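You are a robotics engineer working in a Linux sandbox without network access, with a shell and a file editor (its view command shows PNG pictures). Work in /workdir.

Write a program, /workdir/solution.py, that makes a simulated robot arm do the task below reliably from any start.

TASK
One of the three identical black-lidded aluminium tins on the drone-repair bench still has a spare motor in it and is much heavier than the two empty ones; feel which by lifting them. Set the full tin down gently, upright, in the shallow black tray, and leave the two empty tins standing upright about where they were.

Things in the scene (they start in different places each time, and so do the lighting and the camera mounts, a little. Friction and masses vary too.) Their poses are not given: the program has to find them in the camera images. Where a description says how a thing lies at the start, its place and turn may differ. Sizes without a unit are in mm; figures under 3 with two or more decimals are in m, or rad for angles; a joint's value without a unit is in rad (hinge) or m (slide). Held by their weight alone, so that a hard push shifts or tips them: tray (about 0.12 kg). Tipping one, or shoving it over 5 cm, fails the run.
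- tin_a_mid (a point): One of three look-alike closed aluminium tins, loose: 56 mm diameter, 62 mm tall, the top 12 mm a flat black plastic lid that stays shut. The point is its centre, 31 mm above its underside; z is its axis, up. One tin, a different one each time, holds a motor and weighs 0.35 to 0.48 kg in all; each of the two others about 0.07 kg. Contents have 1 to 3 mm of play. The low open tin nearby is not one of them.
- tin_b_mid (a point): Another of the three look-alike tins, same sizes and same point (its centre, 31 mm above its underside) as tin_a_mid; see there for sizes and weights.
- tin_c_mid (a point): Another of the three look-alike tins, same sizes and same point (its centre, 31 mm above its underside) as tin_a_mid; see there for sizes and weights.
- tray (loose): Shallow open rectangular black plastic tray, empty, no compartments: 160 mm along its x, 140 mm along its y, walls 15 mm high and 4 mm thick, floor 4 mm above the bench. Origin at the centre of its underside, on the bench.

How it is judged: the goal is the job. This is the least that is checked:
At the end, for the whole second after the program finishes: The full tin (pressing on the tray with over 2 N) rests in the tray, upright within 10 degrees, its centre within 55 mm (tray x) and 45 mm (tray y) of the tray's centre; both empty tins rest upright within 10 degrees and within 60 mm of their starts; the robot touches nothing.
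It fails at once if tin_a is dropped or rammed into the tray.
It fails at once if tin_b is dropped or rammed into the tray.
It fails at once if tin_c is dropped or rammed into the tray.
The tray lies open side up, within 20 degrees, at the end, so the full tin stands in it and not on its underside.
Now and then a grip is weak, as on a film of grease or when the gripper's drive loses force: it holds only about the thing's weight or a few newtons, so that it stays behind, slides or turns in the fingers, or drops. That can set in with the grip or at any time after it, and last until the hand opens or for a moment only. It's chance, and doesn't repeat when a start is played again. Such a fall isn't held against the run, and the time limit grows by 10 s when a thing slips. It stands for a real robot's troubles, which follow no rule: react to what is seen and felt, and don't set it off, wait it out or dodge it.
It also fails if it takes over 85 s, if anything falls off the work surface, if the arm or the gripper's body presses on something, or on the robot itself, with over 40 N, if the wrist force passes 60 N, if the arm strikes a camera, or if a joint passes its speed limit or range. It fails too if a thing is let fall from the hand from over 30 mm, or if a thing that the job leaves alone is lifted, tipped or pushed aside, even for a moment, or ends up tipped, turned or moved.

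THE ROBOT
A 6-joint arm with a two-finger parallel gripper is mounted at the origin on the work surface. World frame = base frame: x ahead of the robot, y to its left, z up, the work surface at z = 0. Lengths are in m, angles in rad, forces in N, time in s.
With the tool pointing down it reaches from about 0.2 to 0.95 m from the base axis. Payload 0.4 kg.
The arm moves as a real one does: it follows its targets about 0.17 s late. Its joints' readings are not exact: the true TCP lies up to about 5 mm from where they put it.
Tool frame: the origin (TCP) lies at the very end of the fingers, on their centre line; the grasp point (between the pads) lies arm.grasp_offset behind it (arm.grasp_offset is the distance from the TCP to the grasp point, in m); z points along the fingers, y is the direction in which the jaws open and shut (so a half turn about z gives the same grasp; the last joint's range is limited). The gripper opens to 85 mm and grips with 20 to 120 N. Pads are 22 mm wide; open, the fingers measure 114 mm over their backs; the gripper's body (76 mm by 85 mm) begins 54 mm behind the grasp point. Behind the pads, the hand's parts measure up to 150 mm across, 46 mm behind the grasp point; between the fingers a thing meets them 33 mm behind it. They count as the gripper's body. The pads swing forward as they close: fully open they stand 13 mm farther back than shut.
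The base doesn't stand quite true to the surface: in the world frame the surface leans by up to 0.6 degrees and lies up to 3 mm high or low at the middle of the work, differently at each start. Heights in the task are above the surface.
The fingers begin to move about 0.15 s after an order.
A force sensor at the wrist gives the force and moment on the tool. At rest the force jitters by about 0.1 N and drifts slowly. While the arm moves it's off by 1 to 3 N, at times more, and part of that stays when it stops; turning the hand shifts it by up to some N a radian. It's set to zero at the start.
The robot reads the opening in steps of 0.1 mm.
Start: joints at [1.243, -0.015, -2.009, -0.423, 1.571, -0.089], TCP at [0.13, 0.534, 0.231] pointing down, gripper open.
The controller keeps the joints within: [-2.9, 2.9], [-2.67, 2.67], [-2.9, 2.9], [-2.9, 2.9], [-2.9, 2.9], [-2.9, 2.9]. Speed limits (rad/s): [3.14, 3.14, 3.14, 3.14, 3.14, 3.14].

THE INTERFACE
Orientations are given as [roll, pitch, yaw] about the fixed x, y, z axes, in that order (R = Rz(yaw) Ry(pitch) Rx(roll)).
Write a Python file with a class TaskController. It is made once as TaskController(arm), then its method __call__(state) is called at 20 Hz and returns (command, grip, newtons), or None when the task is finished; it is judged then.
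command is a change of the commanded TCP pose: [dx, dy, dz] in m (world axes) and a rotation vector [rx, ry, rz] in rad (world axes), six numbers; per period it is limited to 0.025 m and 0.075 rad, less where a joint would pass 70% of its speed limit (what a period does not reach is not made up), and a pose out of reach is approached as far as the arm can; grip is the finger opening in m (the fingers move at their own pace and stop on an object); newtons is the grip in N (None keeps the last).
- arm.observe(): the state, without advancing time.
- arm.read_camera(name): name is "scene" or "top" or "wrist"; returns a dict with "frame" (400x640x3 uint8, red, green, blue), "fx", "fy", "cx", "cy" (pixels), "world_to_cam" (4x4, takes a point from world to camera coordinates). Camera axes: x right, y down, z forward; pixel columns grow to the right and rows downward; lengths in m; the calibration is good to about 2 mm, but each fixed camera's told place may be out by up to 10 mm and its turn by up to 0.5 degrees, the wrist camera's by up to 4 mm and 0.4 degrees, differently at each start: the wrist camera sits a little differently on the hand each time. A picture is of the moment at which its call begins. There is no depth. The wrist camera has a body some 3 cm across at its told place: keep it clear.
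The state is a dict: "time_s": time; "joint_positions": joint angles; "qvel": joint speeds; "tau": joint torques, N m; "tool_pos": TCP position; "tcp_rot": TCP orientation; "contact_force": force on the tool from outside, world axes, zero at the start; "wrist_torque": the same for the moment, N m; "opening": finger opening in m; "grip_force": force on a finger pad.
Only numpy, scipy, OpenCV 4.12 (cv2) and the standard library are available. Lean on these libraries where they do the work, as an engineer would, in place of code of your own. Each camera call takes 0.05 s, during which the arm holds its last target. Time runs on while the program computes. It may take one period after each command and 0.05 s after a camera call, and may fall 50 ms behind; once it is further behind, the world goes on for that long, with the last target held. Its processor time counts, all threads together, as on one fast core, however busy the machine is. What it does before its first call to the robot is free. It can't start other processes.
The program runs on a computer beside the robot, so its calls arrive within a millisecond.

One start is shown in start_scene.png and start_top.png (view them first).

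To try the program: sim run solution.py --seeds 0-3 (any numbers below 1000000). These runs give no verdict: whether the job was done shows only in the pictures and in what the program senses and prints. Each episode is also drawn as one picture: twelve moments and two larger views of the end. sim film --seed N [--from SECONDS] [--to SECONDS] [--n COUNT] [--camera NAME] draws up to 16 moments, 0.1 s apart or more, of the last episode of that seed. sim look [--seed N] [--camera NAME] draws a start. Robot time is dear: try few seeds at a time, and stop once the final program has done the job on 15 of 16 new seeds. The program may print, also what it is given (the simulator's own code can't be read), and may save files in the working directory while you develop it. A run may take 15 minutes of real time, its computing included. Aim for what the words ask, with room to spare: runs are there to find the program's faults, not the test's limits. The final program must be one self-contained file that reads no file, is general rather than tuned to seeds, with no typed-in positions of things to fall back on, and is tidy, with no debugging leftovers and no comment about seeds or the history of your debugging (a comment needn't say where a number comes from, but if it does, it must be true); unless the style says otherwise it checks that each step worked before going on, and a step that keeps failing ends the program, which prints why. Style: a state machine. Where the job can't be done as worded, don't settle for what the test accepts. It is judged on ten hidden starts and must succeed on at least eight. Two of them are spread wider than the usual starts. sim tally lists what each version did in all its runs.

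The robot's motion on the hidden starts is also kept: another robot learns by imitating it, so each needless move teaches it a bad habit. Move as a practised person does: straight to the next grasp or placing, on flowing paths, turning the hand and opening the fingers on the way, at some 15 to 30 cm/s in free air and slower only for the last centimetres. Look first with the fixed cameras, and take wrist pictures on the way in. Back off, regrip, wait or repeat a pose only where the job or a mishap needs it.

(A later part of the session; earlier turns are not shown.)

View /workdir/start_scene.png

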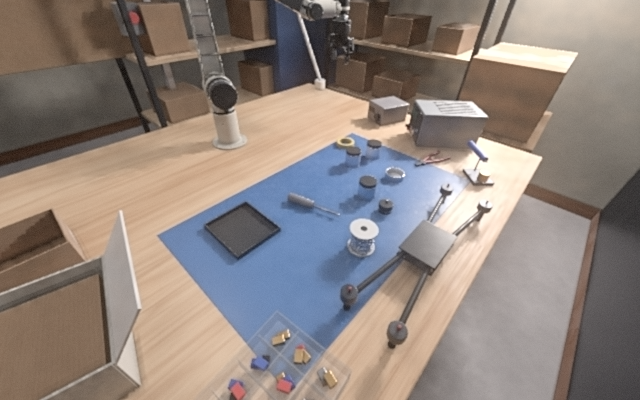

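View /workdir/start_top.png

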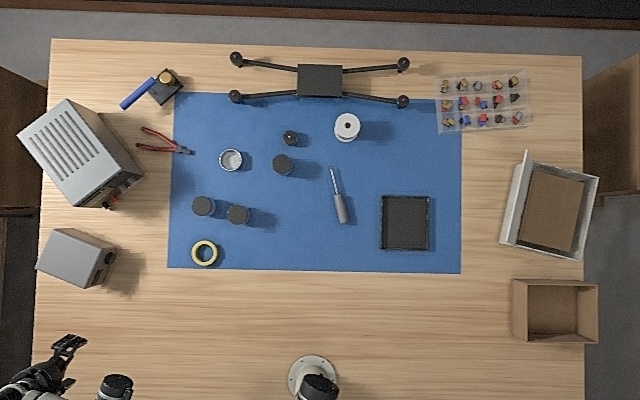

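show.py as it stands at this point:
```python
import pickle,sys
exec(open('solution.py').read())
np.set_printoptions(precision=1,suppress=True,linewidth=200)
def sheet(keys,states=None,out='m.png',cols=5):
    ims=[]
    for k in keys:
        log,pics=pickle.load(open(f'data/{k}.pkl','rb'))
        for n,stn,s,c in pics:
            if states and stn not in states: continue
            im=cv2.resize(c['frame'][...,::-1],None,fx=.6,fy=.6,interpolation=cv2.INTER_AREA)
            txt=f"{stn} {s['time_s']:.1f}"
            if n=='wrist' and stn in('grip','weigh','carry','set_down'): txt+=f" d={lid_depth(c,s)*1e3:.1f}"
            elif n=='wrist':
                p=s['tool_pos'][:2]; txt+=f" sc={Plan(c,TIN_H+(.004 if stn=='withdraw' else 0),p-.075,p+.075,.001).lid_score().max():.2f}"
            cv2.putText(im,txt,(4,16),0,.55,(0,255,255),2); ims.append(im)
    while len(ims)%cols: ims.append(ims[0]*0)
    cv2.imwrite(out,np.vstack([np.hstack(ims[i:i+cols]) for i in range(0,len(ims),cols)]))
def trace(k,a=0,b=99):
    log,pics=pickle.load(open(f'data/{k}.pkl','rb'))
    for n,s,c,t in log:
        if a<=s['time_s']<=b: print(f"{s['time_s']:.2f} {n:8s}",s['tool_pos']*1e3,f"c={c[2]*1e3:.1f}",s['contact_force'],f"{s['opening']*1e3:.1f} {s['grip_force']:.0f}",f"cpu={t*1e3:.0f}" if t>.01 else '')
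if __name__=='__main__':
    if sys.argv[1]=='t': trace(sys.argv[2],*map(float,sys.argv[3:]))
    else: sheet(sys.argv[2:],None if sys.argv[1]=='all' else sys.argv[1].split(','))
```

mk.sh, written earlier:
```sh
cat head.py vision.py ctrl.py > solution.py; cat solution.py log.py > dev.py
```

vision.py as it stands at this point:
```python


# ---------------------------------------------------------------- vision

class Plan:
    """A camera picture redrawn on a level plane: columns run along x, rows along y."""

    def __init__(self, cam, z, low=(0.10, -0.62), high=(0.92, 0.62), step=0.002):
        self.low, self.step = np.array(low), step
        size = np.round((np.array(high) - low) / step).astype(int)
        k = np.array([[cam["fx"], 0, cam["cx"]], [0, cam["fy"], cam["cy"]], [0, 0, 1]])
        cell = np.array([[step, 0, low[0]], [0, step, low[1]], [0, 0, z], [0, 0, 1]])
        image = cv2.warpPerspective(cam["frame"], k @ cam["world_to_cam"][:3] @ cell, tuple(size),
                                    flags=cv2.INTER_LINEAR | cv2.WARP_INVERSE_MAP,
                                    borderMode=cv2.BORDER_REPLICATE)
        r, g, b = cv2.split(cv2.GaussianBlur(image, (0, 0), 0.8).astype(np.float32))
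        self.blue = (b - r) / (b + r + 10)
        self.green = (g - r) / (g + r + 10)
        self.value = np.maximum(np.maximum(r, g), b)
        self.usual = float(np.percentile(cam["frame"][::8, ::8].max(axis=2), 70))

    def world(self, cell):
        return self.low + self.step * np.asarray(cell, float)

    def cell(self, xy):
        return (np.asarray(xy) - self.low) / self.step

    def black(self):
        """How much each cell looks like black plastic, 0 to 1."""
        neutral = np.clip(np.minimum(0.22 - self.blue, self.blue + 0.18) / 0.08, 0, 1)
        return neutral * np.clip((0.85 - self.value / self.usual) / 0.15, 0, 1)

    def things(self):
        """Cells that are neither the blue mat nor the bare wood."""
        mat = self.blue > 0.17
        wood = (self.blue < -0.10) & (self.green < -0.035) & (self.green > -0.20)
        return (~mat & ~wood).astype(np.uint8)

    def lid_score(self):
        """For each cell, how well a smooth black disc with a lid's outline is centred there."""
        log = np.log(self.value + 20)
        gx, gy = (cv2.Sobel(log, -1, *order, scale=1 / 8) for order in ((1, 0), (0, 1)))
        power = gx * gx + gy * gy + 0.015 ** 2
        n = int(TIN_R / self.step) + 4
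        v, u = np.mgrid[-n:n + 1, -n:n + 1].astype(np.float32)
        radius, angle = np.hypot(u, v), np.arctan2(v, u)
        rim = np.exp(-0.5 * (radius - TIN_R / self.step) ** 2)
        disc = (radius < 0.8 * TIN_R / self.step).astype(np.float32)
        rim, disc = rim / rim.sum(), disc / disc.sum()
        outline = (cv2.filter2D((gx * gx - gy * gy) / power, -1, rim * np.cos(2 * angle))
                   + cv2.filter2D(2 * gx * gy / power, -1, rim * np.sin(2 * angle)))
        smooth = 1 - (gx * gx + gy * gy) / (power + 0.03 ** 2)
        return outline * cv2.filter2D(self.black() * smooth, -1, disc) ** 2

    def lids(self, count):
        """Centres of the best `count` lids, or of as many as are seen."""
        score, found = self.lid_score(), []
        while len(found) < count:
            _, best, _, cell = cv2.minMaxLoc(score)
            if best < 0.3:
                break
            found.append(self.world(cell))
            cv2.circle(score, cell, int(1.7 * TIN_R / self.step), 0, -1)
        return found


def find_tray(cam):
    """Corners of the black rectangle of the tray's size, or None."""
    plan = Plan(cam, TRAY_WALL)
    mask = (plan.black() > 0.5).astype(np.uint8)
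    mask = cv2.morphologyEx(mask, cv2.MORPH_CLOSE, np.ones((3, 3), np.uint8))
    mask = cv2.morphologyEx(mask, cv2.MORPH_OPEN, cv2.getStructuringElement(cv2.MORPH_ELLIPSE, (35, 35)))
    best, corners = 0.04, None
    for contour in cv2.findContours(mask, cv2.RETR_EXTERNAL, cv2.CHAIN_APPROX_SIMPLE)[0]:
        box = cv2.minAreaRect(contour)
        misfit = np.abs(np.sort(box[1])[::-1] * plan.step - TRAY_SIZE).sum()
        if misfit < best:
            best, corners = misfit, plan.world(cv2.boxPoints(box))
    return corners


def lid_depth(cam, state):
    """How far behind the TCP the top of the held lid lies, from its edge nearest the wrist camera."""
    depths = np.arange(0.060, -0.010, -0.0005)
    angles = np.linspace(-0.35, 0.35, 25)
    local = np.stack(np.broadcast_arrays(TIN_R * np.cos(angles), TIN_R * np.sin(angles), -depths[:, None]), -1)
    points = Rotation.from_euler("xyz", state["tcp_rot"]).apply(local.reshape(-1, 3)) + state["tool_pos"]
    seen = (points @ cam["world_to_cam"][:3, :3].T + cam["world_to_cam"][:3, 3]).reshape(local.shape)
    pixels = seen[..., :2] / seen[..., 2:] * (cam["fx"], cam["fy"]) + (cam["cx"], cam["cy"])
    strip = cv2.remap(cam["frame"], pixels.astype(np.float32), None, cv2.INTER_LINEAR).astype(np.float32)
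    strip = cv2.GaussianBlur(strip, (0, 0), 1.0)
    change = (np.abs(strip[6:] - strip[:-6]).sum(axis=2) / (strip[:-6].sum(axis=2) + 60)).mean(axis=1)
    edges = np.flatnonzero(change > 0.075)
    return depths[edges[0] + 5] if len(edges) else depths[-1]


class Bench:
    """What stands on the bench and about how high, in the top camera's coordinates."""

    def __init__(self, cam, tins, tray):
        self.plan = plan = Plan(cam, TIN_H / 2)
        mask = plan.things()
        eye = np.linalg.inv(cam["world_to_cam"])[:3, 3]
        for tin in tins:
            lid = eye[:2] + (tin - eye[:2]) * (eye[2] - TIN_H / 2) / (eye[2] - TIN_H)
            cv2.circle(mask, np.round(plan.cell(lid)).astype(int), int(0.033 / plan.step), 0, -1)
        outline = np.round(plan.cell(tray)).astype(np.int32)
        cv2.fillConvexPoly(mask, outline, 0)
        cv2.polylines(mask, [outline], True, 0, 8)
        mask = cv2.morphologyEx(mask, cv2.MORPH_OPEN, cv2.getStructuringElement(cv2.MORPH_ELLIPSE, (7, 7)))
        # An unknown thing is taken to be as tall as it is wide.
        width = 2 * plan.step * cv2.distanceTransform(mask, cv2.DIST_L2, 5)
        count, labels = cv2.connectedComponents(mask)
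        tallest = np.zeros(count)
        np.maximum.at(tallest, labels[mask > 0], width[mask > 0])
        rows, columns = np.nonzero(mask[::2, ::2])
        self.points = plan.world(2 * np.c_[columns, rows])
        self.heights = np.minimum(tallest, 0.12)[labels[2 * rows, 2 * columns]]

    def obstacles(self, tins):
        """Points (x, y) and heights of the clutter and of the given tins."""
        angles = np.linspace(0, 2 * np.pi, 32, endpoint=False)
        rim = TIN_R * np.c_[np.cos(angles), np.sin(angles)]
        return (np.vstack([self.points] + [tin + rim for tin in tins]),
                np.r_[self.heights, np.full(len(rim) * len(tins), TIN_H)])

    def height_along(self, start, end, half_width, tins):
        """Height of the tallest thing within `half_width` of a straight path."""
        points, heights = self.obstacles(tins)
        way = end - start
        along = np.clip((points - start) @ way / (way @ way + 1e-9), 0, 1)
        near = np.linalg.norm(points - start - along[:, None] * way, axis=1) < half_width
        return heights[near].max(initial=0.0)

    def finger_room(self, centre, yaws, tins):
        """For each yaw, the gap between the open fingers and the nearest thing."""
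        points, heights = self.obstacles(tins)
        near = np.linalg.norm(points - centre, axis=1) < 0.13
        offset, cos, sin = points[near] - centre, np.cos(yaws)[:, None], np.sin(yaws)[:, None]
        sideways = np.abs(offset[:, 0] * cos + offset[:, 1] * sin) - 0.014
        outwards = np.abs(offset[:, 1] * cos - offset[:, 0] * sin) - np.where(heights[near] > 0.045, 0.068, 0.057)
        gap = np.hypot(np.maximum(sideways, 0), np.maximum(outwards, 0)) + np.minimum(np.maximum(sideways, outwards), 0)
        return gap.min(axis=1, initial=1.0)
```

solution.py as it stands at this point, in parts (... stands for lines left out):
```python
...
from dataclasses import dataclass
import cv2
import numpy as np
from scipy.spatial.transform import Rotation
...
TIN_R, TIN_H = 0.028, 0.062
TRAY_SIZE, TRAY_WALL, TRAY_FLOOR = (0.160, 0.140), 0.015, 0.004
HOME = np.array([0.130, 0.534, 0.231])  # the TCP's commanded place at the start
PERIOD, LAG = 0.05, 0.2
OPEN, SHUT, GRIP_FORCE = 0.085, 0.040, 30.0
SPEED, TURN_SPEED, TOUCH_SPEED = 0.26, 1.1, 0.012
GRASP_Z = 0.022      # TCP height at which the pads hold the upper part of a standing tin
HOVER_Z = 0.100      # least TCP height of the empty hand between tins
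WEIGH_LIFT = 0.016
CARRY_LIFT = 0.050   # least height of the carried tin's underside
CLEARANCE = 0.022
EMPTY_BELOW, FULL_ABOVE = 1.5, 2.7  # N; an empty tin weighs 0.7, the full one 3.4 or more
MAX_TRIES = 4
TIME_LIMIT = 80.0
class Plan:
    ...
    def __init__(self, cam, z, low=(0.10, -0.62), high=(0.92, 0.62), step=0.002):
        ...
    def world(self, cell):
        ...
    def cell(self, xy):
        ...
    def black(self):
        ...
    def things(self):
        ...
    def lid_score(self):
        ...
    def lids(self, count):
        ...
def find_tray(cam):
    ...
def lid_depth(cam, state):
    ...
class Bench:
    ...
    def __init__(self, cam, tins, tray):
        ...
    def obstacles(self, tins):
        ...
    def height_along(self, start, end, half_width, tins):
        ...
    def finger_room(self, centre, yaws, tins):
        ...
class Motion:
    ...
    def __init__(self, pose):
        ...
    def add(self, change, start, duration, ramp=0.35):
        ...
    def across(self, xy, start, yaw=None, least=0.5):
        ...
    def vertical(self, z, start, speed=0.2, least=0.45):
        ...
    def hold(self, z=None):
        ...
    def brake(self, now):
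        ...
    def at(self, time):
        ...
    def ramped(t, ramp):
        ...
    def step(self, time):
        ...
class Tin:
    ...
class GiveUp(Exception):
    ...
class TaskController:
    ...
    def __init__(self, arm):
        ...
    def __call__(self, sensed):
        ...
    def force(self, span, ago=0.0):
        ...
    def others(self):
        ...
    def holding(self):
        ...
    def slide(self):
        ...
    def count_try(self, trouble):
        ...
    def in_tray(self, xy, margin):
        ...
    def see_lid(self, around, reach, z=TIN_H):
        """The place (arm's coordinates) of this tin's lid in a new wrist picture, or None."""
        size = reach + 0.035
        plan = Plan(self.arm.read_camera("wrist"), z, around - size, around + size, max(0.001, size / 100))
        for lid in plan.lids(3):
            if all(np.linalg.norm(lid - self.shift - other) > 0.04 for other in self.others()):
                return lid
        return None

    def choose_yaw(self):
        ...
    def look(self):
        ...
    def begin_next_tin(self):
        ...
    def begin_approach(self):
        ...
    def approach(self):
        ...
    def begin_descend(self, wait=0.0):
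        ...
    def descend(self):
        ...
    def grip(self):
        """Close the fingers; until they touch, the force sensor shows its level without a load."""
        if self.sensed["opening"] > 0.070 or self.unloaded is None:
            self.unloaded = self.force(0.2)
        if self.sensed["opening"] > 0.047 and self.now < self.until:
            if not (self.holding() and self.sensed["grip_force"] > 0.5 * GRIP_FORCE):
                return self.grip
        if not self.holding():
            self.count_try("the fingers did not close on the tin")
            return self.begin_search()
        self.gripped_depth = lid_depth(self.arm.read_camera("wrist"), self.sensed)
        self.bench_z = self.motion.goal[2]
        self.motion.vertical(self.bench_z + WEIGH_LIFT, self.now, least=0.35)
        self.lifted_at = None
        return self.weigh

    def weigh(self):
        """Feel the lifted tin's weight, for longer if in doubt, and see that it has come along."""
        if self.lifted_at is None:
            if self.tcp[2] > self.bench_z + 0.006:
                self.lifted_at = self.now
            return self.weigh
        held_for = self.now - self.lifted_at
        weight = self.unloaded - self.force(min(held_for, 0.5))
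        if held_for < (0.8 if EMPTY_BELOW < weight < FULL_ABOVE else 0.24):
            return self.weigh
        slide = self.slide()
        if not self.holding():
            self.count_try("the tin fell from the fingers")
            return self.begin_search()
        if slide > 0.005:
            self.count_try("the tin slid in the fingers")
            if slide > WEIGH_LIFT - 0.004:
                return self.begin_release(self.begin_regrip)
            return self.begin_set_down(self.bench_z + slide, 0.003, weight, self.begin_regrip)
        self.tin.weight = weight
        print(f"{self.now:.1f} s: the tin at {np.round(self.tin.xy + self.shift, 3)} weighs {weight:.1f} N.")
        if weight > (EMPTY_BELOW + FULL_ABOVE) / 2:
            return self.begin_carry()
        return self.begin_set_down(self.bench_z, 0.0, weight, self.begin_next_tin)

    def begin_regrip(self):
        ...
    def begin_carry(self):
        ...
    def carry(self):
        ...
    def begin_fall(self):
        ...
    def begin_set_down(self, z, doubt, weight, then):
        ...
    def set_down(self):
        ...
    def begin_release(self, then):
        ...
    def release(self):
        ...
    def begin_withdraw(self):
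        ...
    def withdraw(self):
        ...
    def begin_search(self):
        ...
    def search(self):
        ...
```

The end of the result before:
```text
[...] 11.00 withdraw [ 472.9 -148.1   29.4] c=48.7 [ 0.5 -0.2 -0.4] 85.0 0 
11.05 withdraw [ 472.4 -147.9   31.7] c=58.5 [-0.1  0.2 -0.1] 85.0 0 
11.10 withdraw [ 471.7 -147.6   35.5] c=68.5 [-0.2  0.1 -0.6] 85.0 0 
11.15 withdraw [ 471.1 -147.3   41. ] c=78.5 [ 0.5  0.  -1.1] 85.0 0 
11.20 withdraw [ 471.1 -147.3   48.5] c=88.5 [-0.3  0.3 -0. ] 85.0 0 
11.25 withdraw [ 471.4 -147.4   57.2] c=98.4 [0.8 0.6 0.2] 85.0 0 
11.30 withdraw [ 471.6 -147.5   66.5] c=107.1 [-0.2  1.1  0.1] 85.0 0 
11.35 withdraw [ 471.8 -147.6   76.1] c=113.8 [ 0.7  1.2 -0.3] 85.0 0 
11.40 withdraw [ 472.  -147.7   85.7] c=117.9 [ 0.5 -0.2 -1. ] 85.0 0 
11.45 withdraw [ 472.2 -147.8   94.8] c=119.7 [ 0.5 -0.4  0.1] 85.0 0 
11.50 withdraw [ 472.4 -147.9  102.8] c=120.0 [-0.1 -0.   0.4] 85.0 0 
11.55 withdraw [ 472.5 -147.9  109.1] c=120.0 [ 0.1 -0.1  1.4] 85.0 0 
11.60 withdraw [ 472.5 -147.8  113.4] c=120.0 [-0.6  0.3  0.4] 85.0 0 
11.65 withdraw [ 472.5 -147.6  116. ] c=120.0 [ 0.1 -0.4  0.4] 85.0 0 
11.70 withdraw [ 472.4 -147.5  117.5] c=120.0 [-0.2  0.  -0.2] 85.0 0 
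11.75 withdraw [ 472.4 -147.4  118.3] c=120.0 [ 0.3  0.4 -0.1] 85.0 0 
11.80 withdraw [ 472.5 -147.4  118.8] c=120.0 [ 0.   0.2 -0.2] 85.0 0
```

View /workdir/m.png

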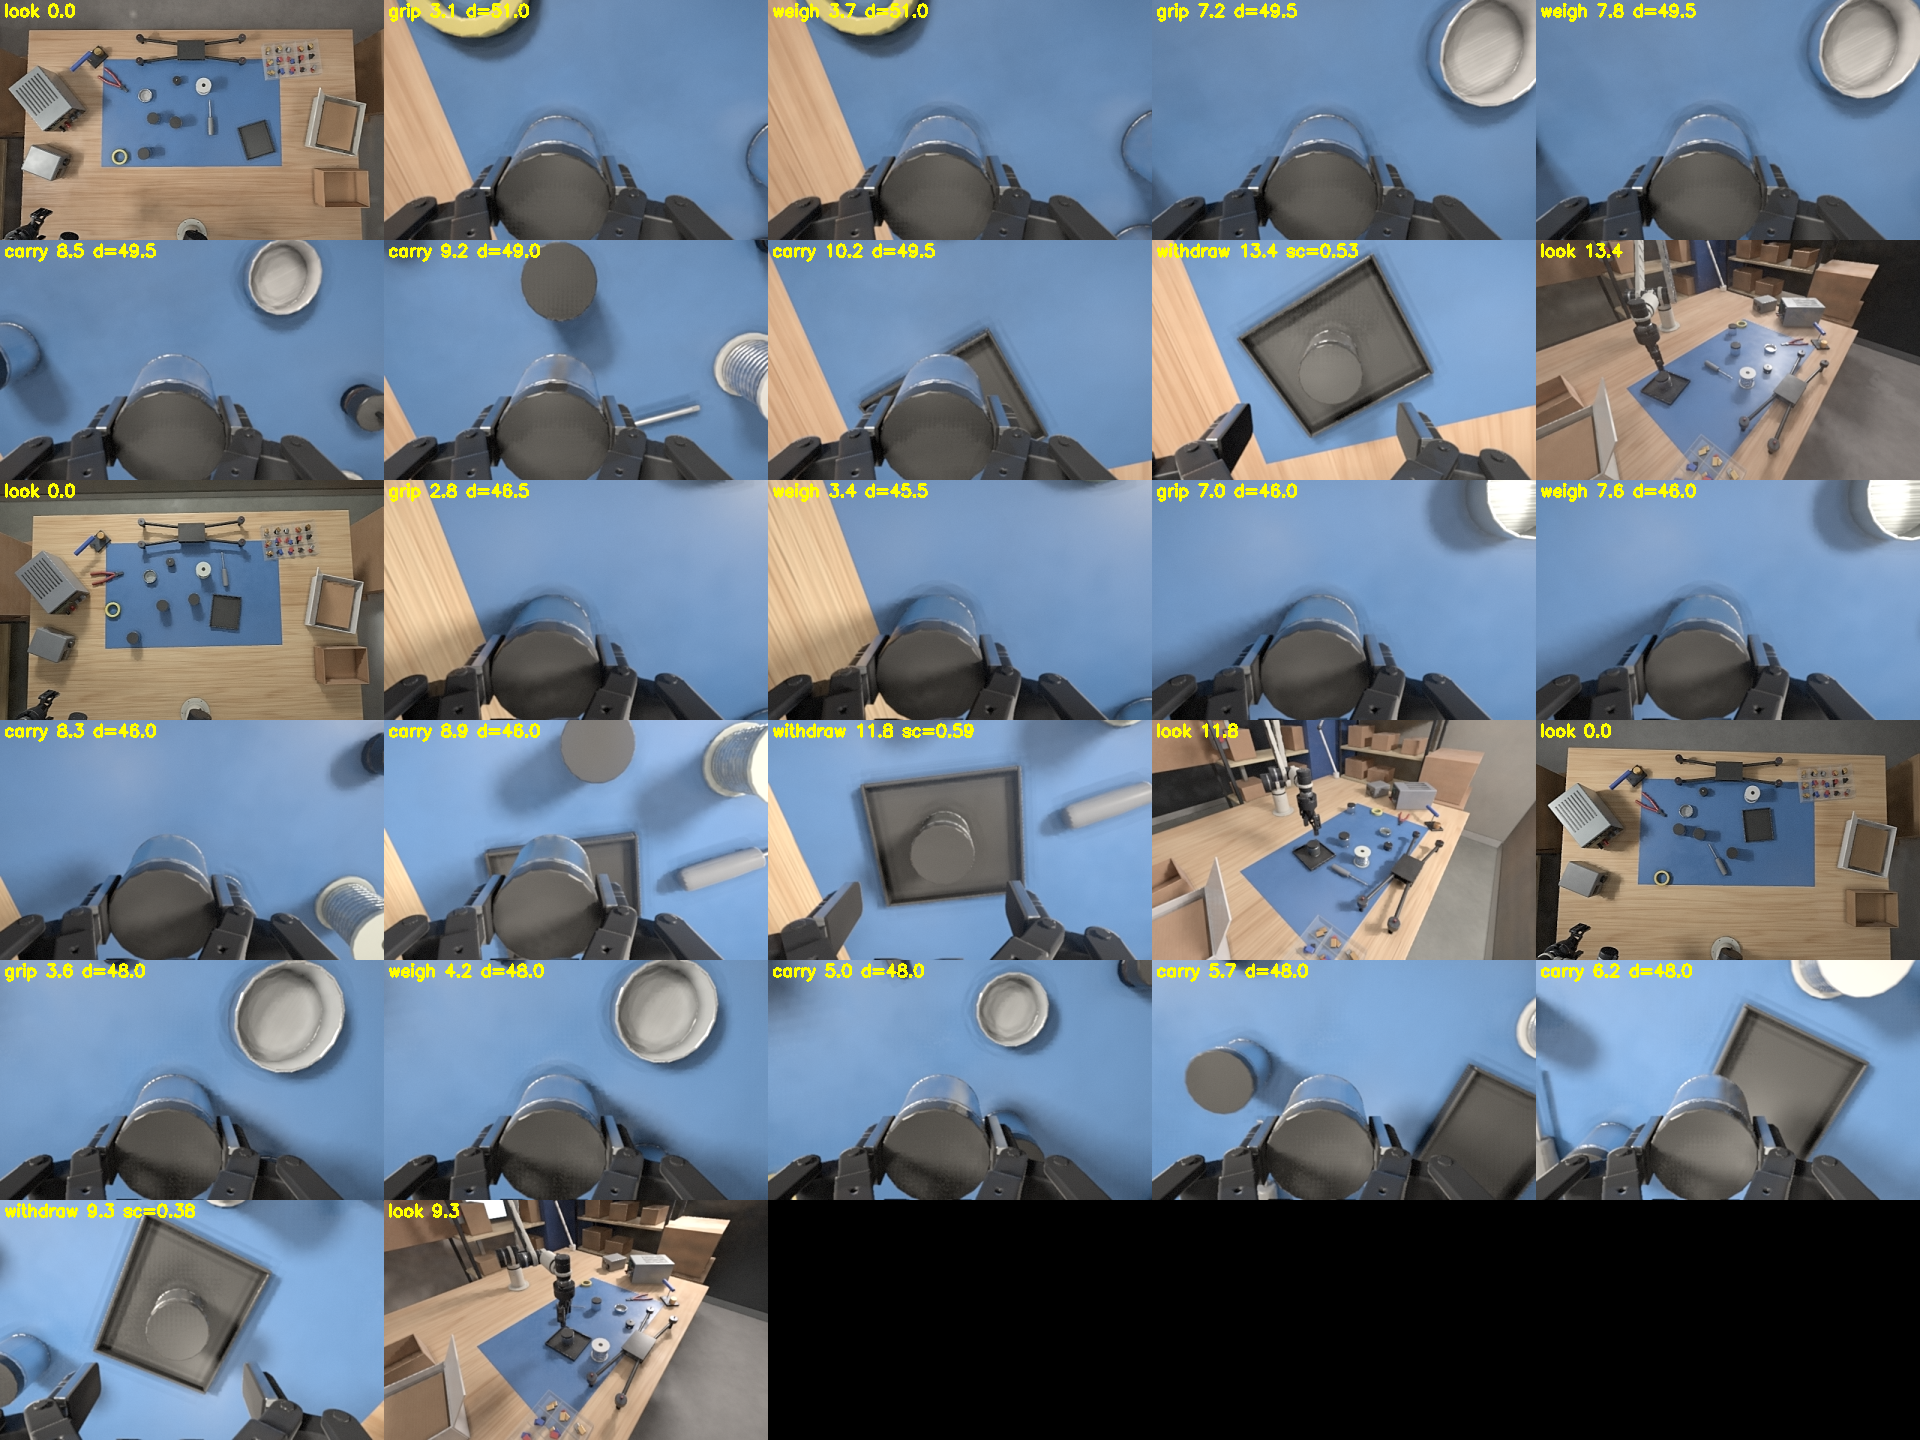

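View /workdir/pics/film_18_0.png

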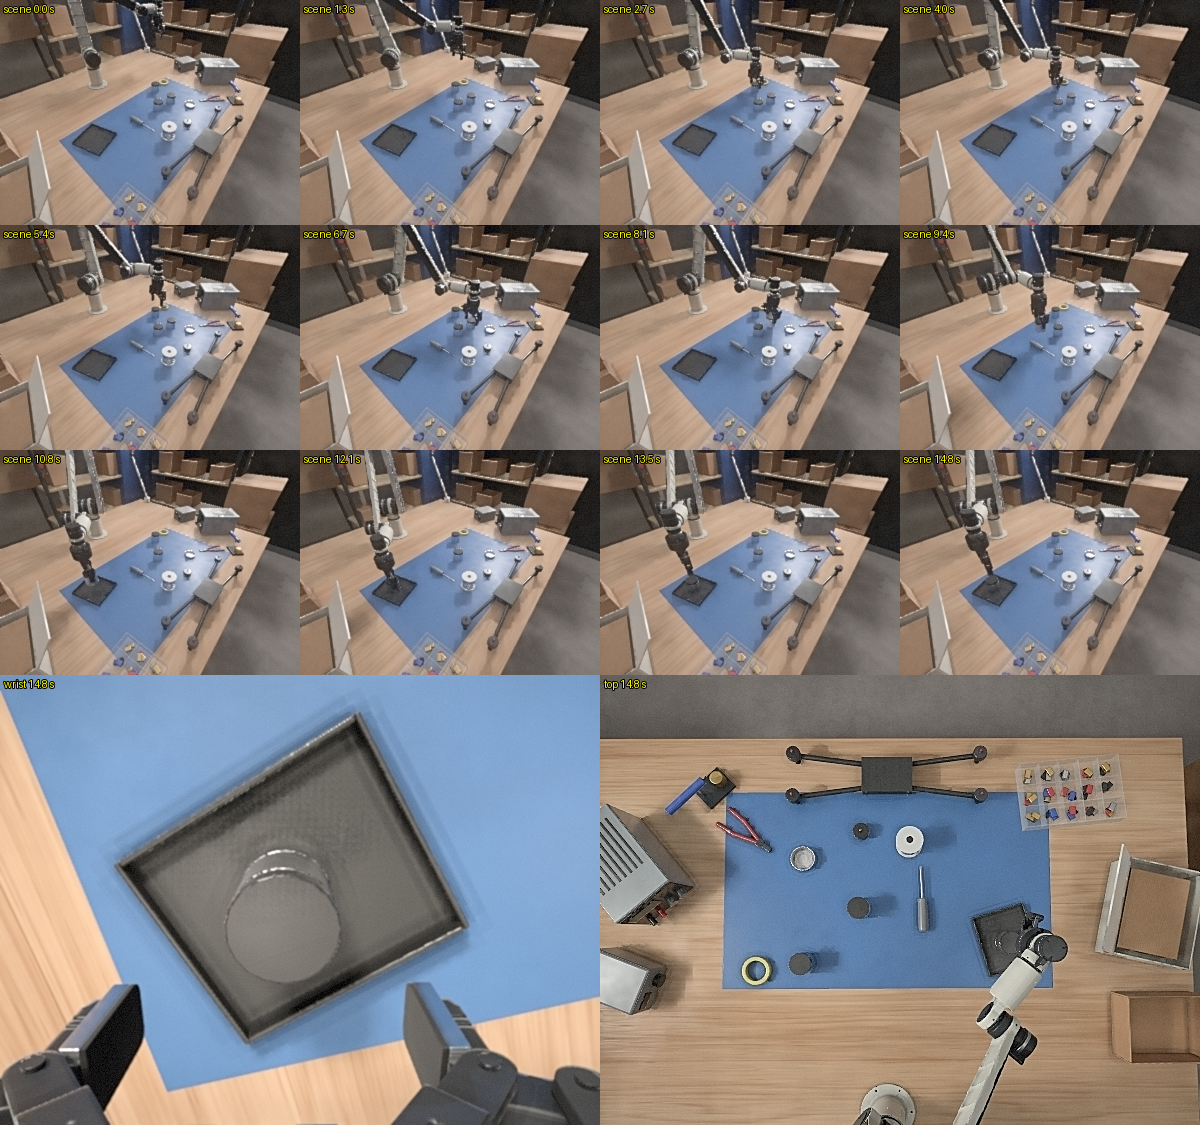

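```bash
cd /workdir; python3 - <<'E'
s=open('vision.py').read()
s=s.replace("np.arange(0.060, -0.010","np.arange(0.072, -0.010")
s=s.replace('''    def black(self):
        """How much each cell looks like black plastic, 0 to 1."""''','''    def black(self, brightest=0.85):
        """How much each cell looks like black plastic, 0 to 1; `brightest` is relative to the picture."""''')
s=s.replace("(0.85 - self.value","(brightest - self.value")
s=s.replace("def lid_score(self):","def lid_score(self, brightest):").replace("self.black() * smooth","self.black(brightest) * smooth")
s=s.replace("def lids(self, count):","def lids(self, count, brightest=0.85, least=0.3):").replace("self.lid_score(),","self.lid_score(brightest),").replace("best < 0.3","best < least")
open('vision.py','w').write(s)
s=open('ctrl.py').read()
s=s.replace("plan.lids(3):","plan.lids(3, brightest=1.1):")
s=s.replace("self.motion.vertical(self.bench_z + WEIGH_LIFT, self.now, least=0.35)","self.motion.vertical(self.bench_z + WEIGH_LIFT, self.now + 0.1, least=0.35)")
s=s.replace("self.begin_set_down(self.bench_z, 0.0, weight","self.begin_set_down(self.bench_z + slide, 0.003, weight")
open('ctrl.py','w').write(s)
E
sed -i 's/lid_score()/lid_score(1.1)/' show.py; sh mk.sh; sim run dev.py --seeds 4-19 | grep -v drawn
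```

```text
seed 4: ran (14.9 s)
  peaks (forces smoothed over 0.04 s; joint_speed as a share of its limit): {'wrist_N': 4.93, 'joint_speed': 0.18}
  printed:
    4.2 s: the tin at [0.544 0.2  ] weighs 1.1 N.
    8.7 s: the tin at [0.472 0.038] weighs 3.3 N.
    13.5 s: the full tin stands in the tray.
    r15566_10581
seed 5: ran (10.75 s)
  peaks (forces smoothed over 0.04 s; joint_speed as a share of its limit): {'wrist_N': 5.76, 'joint_speed': 0.19}
  printed:
    4.4 s: the tin at [0.474 0.102] weighs 3.5 N.
    9.3 s: the full tin stands in the tray.
    r15562_10582
seed 6: ran (16.4 s)
  peaks (forces smoothed over 0.04 s; joint_speed as a share of its limit): {'wrist_N': 5.74, 'joint_speed': 0.18}
  printed:
    4.1 s: the tin slid in the fingers.
    6.0 s: the tin at [0.459 0.172] weighs 0.7 N.
    10.3 s: the tin at [0.54 0.04] weighs 4.0 N.
    15.0 s: the full tin stands in the tray.
    r15580_10585
seed 7: ran (13.9 s)
  peaks (forces smoothed over 0.04 s; joint_speed as a share of its limit): {'wrist_N': 8.29, 'joint_speed': 0.21}
  printed:
    4.2 s: the tin at [0.423 0.139] weighs 0.5 N.
    8.6 s: the tin at [ 0.529 -0.002] weighs 3.5 N.
    12.5 s: the full tin stands in the tray.
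    r15565_10587
seed 8: ran (13.85 s)
  peaks (forces smoothed over 0.04 s; joint_speed as a share of its limit): {'wrist_N': 5.22, 'joint_speed': 0.2}
  printed:
    3.9 s: the tin at [0.459 0.291] weighs 0.3 N.
    8.5 s: the tin at [0.485 0.066] weighs 4.2 N.
    12.4 s: the full tin stands in the tray.
    r15582_11875
seed 9: ran (18.35 s)
  peaks (forces smoothed over 0.04 s; joint_speed as a share of its limit): {'wrist_N': 7.12, 'joint_speed': 0.19}
  printed:
    3.9 s: the tin at [0.423 0.224] weighs 0.9 N.
    8.2 s: the tin at [0.575 0.193] weighs 0.4 N.
    12.8 s: the tin at [0.443 0.053] weighs 4.2 N.
    16.9 s: the full tin stands in the tray.
    r15598_12321
seed 10: ran (15.3 s)
  peaks (forces smoothed over 0.04 s; joint_speed as a share of its limit): {'wrist_N': 5.83, 'joint_speed': 0.31}
  printed:
    4.3 s: the tin at [0.533 0.196] weighs 0.4 N.
    9.0 s: the tin at [0.597 0.126] weighs 4.8 N.
    13.9 s: the full tin stands in the tray.
    r15587_12347
seed 11: ran (10.4 s)
  peaks (forces smoothed over 0.04 s; joint_speed as a share of its limit): {'wrist_N': 5.56, 'joint_speed': 0.25}
  printed:
    3.4 s: the tin at [0.338 0.304] weighs 4.5 N.
    9.0 s: the full tin stands in the tray.
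    r15599_14119
seed 12: ran (19.45 s)
  peaks (forces smoothed over 0.04 s; joint_speed as a share of its limit): {'wrist_N': 5.74, 'joint_speed': 0.21}
  printed:
    3.5 s: the tin slid in the fingers.
    5.3 s: the tin at [0.402 0.346] weighs 0.3 N.
    9.6 s: the tin at [0.535 0.348] weighs 0.6 N.
    14.2 s: the tin at [0.508 0.147] weighs 4.2 N.
    18.1 s: the full tin stands in the tray.
    r15620_14215
seed 13: ran (14.2 s)
  peaks (forces smoothed over 0.04 s; joint_speed as a share of its limit): {'wrist_N': 5.52, 'joint_speed': 0.19}
  printed:
    4.2 s: the tin at [0.525 0.23 ] weighs 0.9 N.
    8.5 s: the tin at [0.467 0.09 ] weighs 4.5 N.
    12.8 s: the full tin stands in the tray.
    r15606_14695
seed 14: ran (11.1 s)
  peaks (forces smoothed over 0.04 s; joint_speed as a share of its limit): {'wrist_N': 5.59, 'joint_speed': 0.28}
  printed:
    4.0 s: the tin at [0.515 0.295] weighs 3.9 N.
    9.7 s: the full tin stands in the tray.
    r15614_16175
seed 15: ran (14.15 s)
  peaks (forces smoothed over 0.04 s; joint_speed as a share of its limit): {'wrist_N': 6.94, 'joint_speed': 0.18}
  printed:
    4.3 s: the tin at [0.564 0.222] weighs 0.9 N.
    8.7 s: the tin at [0.66  0.093] weighs 4.5 N.
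    12.8 s: the full tin stands in the tray.
    r15621_16466
seed 16: ran (17.75 s)
  peaks (forces smoothed over 0.04 s; joint_speed as a share of its limit): {'wrist_N': 8.41, 'joint_speed': 0.24}
  printed:
    3.9 s: the tin at [0.41  0.207] weighs 0.1 N.
    8.2 s: the tin at [0.522 0.092] weighs 0.5 N.
    12.8 s: the tin at [ 0.596 -0.07 ] weighs 4.1 N.
    16.4 s: the full tin stands in the tray.
    r15630_17361
seed 17: ran (15.25 s)
  peaks (forces smoothed over 0.04 s; joint_speed as a share of its limit): {'wrist_N': 9.19, 'joint_speed': 0.21}
  printed:
    4.2 s: the tin at [0.42  0.123] weighs 1.2 N.
    8.4 s: the tin at [0.565 0.095] weighs 4.7 N.
    13.8 s: the full tin stands in the tray.
    r15637_18406
seed 18: ran (10.3 s, 0.05 s of it while the program computed)
  peaks (forces smoothed over 0.04 s; joint_speed as a share of its limit): {'wrist_N': 5.98, 'joint_speed': 0.23}
  printed:
    4.1 s: the tin at [0.434 0.196] weighs 4.7 N.
    8.9 s: the full tin stands in the tray.
    r15637_19376
seed 19: ran (18.4 s)
  peaks (forces smoothed over 0.04 s; joint_speed as a share of its limit): {'wrist_N': 6.98, 'joint_speed': 0.2}
  printed:
    3.3 s: the tin at [0.32  0.328] weighs 0.5 N.
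    7.8 s: the tin at [0.458 0.18 ] weighs 0.5 N.
    12.2 s: the tin at [0.584 0.091] weighs 4.3 N.
    17.0 s: the full tin stands in the tray.
    r15651_19407
16 run
```

```bash
cd /workdir; python3 show.py grip,weigh,release,approach r15580_10585 r15620_14215; python3 show.py t r15580_10585 3.2 6.1;echo; python3 show.py t r15620_14215 2.7 4.5
```

View /workdir/m.png

```text
3.20 grip     [459.8 172.7  23.7] c=22.0 [0.2 0.2 0.3] 79.4 0 
3.25 grip     [459.7 172.7  23.3] c=22.0 [0.1 0.2 0.2] 72.8 0 
3.30 grip     [459.5 172.8  23.1] c=22.0 [ 0.  -0.1  0. ] 65.9 0 
3.35 grip     [459.4 172.8  22.9] c=22.0 [ 0.1 -0.2 -0. ] 58.6 0 
3.40 grip     [459.8 172.9  23.2] c=22.0 [1.6 0.7 0.7] 55.1 32 
3.50 weigh    [459.7 172.8  23.1] c=22.2 [ 0.1 -0.1  2.5] 55.1 32 
3.55 weigh    [459.7 172.8  23.1] c=23.7 [-0.  -0.2  2.6] 55.1 32 
3.60 weigh    [459.7 172.8  23.1] c=26.8 [0.4 0.2 0.9] 55.2 25 
3.65 weigh    [459.5 172.7  22.9] c=30.8 [ 0.3 -0.2  0.7] 55.7 9 
3.70 weigh    [458.9 172.5  22.8] c=34.7 [-0.3  0.2 -0.7] 55.7 8 
3.75 weigh    [458.1 172.2  23.7] c=37.1 [-0.6 -0.5 -1.5] 55.7 8 
3.80 weigh    [457.7 172.2  26. ] c=37.9 [-0.2  0.2 -0.8] 55.7 8 
3.85 weigh    [457.5 172.1  28.9] c=38.0 [-0.5  0.3 -1.3] 55.7 7 
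3.90 weigh    [457.2 172.1  31.5] c=38.0 [-0.1  0.4 -0.4] 55.7 7 
3.95 weigh    [457.1 172.1  33.5] c=38.0 [ 0.2  0.5 -0.8] 55.7 7 
4.00 weigh    [457.1 172.   34.8] c=38.0 [-0.5  0.1 -0.4] 55.7 7 
4.05 weigh    [457.3 172.1  35.8] c=38.0 [-0.2 -0.  -0.3] 55.7 7 
4.10 weigh    [457.6 172.2  36.5] c=38.0 [-0.2 -0.2 -0.5] 55.7 7 
4.20 release  [458.1 172.3  37.3] c=38.0 [ 0.2  0.  -0.6] 55.7 6 
4.25 release  [458.3 172.4  37.6] c=38.0 [ 0.1 -0.  -0.7] 55.7 7 
4.30 release  [458.4 172.4  37.7] c=38.0 [-0.2  0.  -0.5] 55.7 8 
4.35 release  [458.7 172.5  38. ] c=38.0 [-0.2  0.3  0.1] 61.5 0 
4.40 release  [458.9 172.5  38.2] c=37.9 [-0.   0.2 -0.1] 68.5 0 
4.50 descend  [459.1 172.6  38.3] c=34.9 [-0.1 -0.3 -0.2] 81.9 0 
4.55 descend  [459.1 172.6  38.4] c=31.8 [-0.2 -0.3 -0. ] 84.9 0 
4.60 descend  [459.1 172.6  38.3] c=28.2 [-0.5 -0.7  0.2] 85.0 0 
4.65 descend  [459.5 172.7  37.6] c=25.1 [-0.4 -0.3  0.5] 85.0 0 
4.70 descend  [460.  172.8  36. ] c=23.0 [-0.5 -0.2  0.6] 85.0 0 
4.75 descend  [460.4 172.9  33.5] c=22.1 [-0.4 -0.3  0.6] 85.0 0 
4.80 descend  [460.7 173.   30.9] c=22.0 [0.2 0.1 0.1] 85.0 0 
4.85 descend  [460.9 173.   28.5] c=22.0 [ 0.1  0.3 -0. ] 85.0 0 
4.90 descend  [460.7 173.   26.5] c=22.0 [-0.2  0.5 -0.4] 85.0 0 
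4.95 grip     [460.4 172.9  25.1] c=22.0 [-0.3  0.1 -0.1] 85.0 0 
5.00 grip     [460.2 172.9  24.1] c=22.0 [-0.3 -0.1  0. ] 85.0 0 
5.05 grip     [460.  172.8  23.6] c=22.0 [-0.5  0.   0.1] 85.0 0 
5.10 grip     [459.8 172.8  23.2] c=22.0 [-0.1 -0.1 -0. ] 79.4 0 
5.15 grip     [459.6 172.7  22.9] c=22.0 [-0.2  0.1 -0.3] 72.8 0 
5.20 grip     [459.5 172.6  22.8] c=22.0 [-0.3 -0.2 -0. ] 65.9 0 
5.25 grip     [459.4 172.6  22.7] c=22.0 [-0.4 -0.2 -0.1] 58.6 0 
5.30 grip     [459.8 172.7  22.9] c=22.0 [1.3 0.5 0.6] 55.1 32 
5.40 weigh    [459.7 172.6  22.9] c=22.2 [-0.5  0.1  2.3] 55.1 32 
5.45 weigh    [459.7 172.6  22.9] c=23.7 [-0.4  0.2  2.4] 55.1 32 
5.50 weigh    [459.7 172.6  22.9] c=26.8 [-0.4  0.3  2.4] 55.1 32 
5.55 weigh    [459.7 172.6  22.9] c=30.8 [-0.4  0.2  2.7] 55.1 32 
5.60 weigh    [459.1 172.3  22.9] c=34.7 [-0.1  0.  -0. ] 55.1 32 
5.65 weigh    [458.1 172.1  23.7] c=37.1 [-0.2  0.2 -1.3] 55.1 32 
5.70 weigh    [457.8 172.   26.1] c=37.9 [-0.4  0.5 -0.5] 55.1 32 
5.75 weigh    [457.5 172.   29. ] c=38.0 [-1.1  0.4 -0.3] 55.1 32 
5.80 weigh    [457.3 171.9  31.6] c=38.0 [-0.8 -0.2 -0.3] 55.1 32 
5.85 weigh    [457.1 171.8  33.6] c=38.0 [-0.3 -0.3 -0.5] 55.1 32 
5.90 weigh    [457.1 171.8  34.9] c=38.0 [-0.   0.2 -0.7] 55.1 32 
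5.95 weigh    [457.3 171.9  35.8] c=38.0 [-0.   0.4 -0.7] 55.1 32 
6.00 weigh    [457.6 172.   36.5] c=37.9 [-0.3  0.2 -0.9] 55.1 32 
6.10 set_down [458.1 172.1  37.3] c=36.1 [-0.4  0.2 -0.4] 55.1 32 

2.70 grip     [402.9 346.4  23.2] c=22.0 [-0.5  0.2 -0.2] 65.9 0 
2.75 grip     [402.7 346.4  23. ] c=22.0 [-0.5  0.1 -0.2] 58.6 0 
2.80 grip     [403.1 346.8  23.3] c=22.0 [1.4 1.8 0.5] 55.2 32 
2.90 weigh    [402.9 346.8  23.2] c=22.2 [-0.2 -0.1  2.7] 55.2 32 
2.95 weigh    [402.8 346.8  23.2] c=23.7 [0.1 0.1 1.5] 55.2 32 
3.00 weigh    [402.8 346.8  23.1] c=26.8 [0.4 0.3 0. ] 55.3 25 
3.05 weigh    [402.5 346.6  22.9] c=30.8 [0.2 0.2 0.3] 56.0 4 
3.10 weigh    [401.9 346.2  22.6] c=34.7 [-0.  -0.  -0.6] 56.1 2 
3.15 weigh    [401.3 345.8  23.5] c=37.1 [-0.9 -0.1 -1. ] 56.1 2 
3.20 weigh    [401.1 345.6  25.9] c=37.9 [-0.3 -0.3 -0.3] 56.1 1 
3.25 weigh    [400.9 345.5  28.8] c=38.0 [-0.2  0.1 -0.2] 56.1 1 
3.30 weigh    [400.7 345.4  31.5] c=38.0 [-0.9 -0.1  0. ] 56.1 1 
3.35 weigh    [400.6 345.3  33.5] c=38.0 [-0.3  0.1  0.5] 56.0 1 
3.40 weigh    [400.5 345.3  34.8] c=38.0 [-0.3  0.1 -0.1] 56.0 1 
3.45 weigh    [400.6 345.4  35.7] c=38.0 [-0.7 -0.1  0.3] 56.0 1 
3.50 weigh    [400.7 345.6  36.4] c=38.0 [-1.1  0.2  0.1] 56.0 1 
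3.60 release  [401.1 346.   37.2] c=38.0 [-0.5  0.3 -0.1] 55.9 1 
3.65 release  [401.3 346.1  37.5] c=38.0 [-0.4  0.3  0.2] 55.9 1 
3.70 release  [401.5 346.2  37.7] c=38.0 [-0.2  0.2  0.1] 55.9 1 
3.75 release  [401.6 346.3  37.9] c=38.0 [-0.4  0.4 -0.3] 61.7 0 
3.80 release  [401.8 346.4  38. ] c=37.9 [-0.5  0.3 -0.4] 68.8 0 
3.90 descend  [401.9 346.4  38.2] c=34.9 [-0.5  0.3 -0.4] 82.2 0 
3.95 descend  [402.  346.5  38.2] c=31.8 [-0.4  0.4 -0.3] 84.9 0 
4.00 descend  [402.  346.4  38.2] c=28.2 [-0.8  0.3 -0. ] 85.0 0 
4.05 descend  [402.3 346.7  37.7] c=25.1 [-0.8  0.7  0.6] 85.0 0 
4.10 descend  [402.7 346.9  36.1] c=23.0 [-0.7  0.7  0.6] 85.0 0 
4.15 descend  [403.1 347.1  33.6] c=22.1 [-0.8  0.4 -0.4] 85.0 0 
4.20 descend  [403.3 347.3  31. ] c=22.0 [-0.7  0.7 -0.2] 85.0 0 
4.25 descend  [403.4 347.4  28.5] c=22.0 [-0.2  1.1 -0.4] 85.0 0 
4.30 grip     [403.5 347.5  26.7] c=22.0 [-0.2  0.6 -0.3] 85.0 0 
4.35 grip     [403.3 347.3  25.3] c=22.0 [-0.3  0.6 -0.6] 85.0 0 
4.40 grip     [403.1 347.2  24.3] c=22.0 [-0.3  0.3 -0.1] 85.0 0 
4.45 grip     [403.  347.1  23.8] c=22.0 [-0.6  0.2  0.3] 79.4 0 
4.50 grip     [402.8 346.9  23.3] c=22.0 [-0.8  0.5 -0.1] 72.8 0
```

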